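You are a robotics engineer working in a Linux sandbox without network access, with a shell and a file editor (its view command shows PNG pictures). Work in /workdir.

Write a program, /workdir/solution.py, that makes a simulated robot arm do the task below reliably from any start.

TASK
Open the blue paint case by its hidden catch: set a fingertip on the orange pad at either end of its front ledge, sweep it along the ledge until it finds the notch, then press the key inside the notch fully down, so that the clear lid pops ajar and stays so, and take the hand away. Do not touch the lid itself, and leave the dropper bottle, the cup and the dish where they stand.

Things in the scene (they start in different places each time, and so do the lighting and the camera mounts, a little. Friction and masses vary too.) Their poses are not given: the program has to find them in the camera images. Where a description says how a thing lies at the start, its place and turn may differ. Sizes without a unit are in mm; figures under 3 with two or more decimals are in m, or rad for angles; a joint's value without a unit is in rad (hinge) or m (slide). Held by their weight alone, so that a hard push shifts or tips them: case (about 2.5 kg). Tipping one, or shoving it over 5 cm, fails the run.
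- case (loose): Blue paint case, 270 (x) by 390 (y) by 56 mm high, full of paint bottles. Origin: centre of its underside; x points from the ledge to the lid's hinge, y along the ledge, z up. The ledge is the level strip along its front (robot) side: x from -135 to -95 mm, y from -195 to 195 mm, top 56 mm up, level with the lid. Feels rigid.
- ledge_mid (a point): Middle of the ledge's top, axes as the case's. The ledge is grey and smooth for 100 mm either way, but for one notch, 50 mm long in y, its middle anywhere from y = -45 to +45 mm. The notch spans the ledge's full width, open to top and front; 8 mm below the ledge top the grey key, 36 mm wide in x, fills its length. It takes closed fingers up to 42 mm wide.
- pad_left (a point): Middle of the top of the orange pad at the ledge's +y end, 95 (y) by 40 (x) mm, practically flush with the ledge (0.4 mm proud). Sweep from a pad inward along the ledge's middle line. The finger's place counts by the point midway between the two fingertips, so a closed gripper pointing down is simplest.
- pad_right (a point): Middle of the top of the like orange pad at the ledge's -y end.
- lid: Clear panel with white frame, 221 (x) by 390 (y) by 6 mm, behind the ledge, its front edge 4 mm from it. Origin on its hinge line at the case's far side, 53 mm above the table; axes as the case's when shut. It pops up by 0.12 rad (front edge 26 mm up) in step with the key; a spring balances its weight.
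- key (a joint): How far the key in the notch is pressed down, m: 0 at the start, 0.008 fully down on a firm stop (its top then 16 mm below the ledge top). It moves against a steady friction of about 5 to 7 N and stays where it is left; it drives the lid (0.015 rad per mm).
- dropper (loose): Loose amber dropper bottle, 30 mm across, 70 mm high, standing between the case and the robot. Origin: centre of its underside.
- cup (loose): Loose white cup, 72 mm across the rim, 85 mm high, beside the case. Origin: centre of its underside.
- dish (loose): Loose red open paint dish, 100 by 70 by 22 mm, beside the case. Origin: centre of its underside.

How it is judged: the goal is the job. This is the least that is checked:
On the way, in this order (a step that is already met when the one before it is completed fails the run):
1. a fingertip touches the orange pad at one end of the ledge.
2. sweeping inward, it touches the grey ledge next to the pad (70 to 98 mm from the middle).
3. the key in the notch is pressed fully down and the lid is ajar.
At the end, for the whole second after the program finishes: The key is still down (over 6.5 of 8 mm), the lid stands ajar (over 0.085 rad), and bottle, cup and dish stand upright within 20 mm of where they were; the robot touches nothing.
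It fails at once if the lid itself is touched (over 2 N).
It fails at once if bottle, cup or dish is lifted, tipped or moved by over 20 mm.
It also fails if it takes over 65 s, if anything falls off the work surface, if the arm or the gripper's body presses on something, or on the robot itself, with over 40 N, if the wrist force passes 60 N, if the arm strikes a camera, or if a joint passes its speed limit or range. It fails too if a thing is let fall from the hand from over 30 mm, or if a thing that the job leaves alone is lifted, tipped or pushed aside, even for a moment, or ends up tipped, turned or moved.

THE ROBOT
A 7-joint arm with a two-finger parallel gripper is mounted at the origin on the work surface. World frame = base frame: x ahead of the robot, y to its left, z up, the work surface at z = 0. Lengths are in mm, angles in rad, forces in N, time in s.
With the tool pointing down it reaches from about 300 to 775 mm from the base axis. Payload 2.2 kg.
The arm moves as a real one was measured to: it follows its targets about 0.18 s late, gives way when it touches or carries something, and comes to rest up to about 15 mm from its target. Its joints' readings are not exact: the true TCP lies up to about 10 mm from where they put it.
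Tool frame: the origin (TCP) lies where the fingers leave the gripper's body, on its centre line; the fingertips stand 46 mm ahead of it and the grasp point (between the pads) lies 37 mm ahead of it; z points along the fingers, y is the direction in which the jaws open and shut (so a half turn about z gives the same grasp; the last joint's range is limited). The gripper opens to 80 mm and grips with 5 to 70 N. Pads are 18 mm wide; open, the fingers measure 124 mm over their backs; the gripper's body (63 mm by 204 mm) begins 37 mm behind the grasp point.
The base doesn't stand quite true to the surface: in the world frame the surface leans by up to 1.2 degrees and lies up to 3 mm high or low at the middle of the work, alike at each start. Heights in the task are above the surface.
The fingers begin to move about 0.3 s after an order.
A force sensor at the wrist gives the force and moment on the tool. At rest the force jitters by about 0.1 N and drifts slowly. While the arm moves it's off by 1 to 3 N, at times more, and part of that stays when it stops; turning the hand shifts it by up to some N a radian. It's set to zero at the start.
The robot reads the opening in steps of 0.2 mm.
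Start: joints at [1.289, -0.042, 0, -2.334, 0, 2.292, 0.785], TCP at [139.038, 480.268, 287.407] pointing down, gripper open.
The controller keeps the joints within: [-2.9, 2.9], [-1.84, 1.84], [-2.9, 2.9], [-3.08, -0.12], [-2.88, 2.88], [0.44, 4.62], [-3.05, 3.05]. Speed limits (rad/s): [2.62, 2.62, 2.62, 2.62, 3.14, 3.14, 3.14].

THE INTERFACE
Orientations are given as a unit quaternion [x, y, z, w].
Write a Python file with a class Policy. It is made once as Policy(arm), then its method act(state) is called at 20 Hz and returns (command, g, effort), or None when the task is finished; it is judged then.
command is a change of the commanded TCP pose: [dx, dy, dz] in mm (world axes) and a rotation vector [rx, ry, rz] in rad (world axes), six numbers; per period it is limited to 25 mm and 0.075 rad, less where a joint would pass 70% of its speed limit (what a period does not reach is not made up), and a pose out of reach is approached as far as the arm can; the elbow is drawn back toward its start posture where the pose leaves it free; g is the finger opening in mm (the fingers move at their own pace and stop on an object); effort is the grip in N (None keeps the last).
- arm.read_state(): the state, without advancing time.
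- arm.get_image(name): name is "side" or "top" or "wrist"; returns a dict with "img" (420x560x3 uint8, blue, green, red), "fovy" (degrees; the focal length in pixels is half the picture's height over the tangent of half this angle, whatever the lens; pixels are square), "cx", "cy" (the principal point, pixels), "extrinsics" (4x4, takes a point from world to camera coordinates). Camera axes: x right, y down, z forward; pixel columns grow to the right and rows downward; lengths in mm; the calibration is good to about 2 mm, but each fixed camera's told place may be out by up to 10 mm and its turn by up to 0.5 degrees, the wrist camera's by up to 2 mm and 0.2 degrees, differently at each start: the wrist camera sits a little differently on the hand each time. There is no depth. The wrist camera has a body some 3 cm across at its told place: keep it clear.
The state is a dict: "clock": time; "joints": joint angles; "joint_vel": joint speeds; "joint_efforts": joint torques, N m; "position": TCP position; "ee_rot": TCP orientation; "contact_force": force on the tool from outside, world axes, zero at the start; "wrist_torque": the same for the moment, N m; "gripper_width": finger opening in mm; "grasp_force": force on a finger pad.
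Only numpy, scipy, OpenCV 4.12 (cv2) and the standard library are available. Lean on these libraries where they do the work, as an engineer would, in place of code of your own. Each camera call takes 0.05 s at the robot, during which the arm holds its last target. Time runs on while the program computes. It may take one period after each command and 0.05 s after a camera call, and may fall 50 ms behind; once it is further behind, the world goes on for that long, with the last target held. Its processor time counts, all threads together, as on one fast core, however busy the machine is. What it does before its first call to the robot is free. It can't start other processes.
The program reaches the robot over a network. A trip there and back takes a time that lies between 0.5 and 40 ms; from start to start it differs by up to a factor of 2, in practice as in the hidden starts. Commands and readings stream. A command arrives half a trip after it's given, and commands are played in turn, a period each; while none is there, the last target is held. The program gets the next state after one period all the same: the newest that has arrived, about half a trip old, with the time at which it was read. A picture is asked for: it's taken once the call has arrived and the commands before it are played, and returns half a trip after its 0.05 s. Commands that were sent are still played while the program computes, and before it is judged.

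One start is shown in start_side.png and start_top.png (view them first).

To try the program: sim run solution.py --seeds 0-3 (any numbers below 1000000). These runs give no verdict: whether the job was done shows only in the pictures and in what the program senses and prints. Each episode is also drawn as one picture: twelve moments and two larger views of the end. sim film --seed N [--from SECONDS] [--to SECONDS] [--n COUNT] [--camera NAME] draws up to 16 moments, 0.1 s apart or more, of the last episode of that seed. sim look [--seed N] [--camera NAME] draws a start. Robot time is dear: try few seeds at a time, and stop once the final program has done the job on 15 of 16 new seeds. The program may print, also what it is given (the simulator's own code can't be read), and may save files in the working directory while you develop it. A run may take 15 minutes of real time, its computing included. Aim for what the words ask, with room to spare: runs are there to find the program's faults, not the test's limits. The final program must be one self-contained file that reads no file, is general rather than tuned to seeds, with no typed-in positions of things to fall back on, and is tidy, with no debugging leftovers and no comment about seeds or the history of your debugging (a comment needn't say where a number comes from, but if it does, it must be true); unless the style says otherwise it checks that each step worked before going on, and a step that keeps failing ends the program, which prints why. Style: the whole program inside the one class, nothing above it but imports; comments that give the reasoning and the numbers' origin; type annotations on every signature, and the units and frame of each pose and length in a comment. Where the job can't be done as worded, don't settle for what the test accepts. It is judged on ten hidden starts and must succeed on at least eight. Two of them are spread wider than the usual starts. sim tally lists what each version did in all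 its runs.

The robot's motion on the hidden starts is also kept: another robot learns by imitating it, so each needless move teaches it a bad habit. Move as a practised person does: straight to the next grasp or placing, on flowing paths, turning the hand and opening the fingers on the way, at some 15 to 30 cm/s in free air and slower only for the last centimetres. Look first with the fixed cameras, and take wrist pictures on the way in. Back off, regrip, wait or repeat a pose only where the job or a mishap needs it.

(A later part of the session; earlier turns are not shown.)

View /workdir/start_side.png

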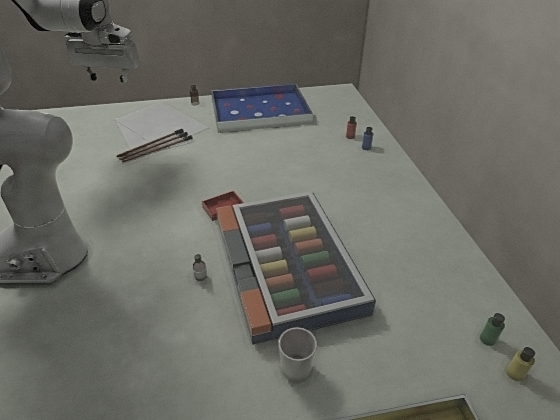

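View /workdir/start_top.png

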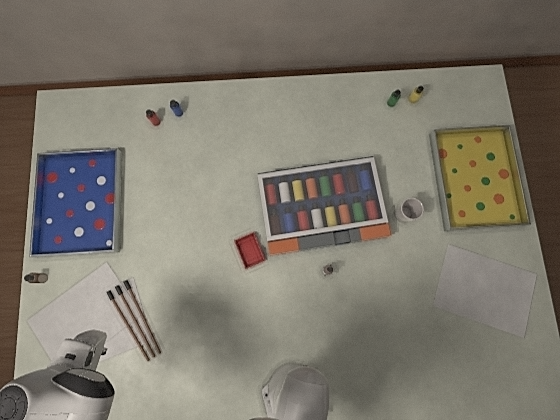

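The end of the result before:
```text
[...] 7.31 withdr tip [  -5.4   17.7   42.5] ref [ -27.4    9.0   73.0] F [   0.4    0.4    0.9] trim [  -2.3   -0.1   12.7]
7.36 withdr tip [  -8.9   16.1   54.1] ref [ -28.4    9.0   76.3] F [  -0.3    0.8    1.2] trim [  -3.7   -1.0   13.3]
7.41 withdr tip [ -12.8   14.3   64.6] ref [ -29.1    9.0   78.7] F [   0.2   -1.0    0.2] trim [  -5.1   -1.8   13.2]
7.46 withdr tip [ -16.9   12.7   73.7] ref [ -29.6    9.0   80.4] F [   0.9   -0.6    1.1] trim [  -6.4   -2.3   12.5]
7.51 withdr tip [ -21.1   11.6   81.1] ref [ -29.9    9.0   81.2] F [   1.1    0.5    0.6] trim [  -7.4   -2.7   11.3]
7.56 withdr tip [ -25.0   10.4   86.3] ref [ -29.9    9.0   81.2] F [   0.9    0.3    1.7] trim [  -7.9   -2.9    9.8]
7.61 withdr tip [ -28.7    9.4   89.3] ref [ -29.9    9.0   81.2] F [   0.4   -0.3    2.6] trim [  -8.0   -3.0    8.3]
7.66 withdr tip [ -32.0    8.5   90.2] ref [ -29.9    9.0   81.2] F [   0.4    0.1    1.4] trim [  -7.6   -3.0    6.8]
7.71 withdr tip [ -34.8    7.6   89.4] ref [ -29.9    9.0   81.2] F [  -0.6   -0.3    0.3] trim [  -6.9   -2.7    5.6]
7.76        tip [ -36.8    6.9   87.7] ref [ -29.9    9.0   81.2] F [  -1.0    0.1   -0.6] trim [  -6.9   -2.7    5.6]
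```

View /workdir/pics/film_16_1.png

```bash
cd /workdir; cat > c.py <<'E'
import pickle,sys,cv2,numpy as np
rows=[]
for f in sys.argv[1:]:
    d=pickle.load(open(f,'rb')); rows.append(np.hstack([d['A']['img'],d['wrist']['img'],d['side']['img']]))
cv2.imwrite('pics/w.png',np.vstack(rows))
E
python3 c.py $(grep -o '/workdir/data/r.*pkl' out.txt)
```

View /workdir/pics/w.png

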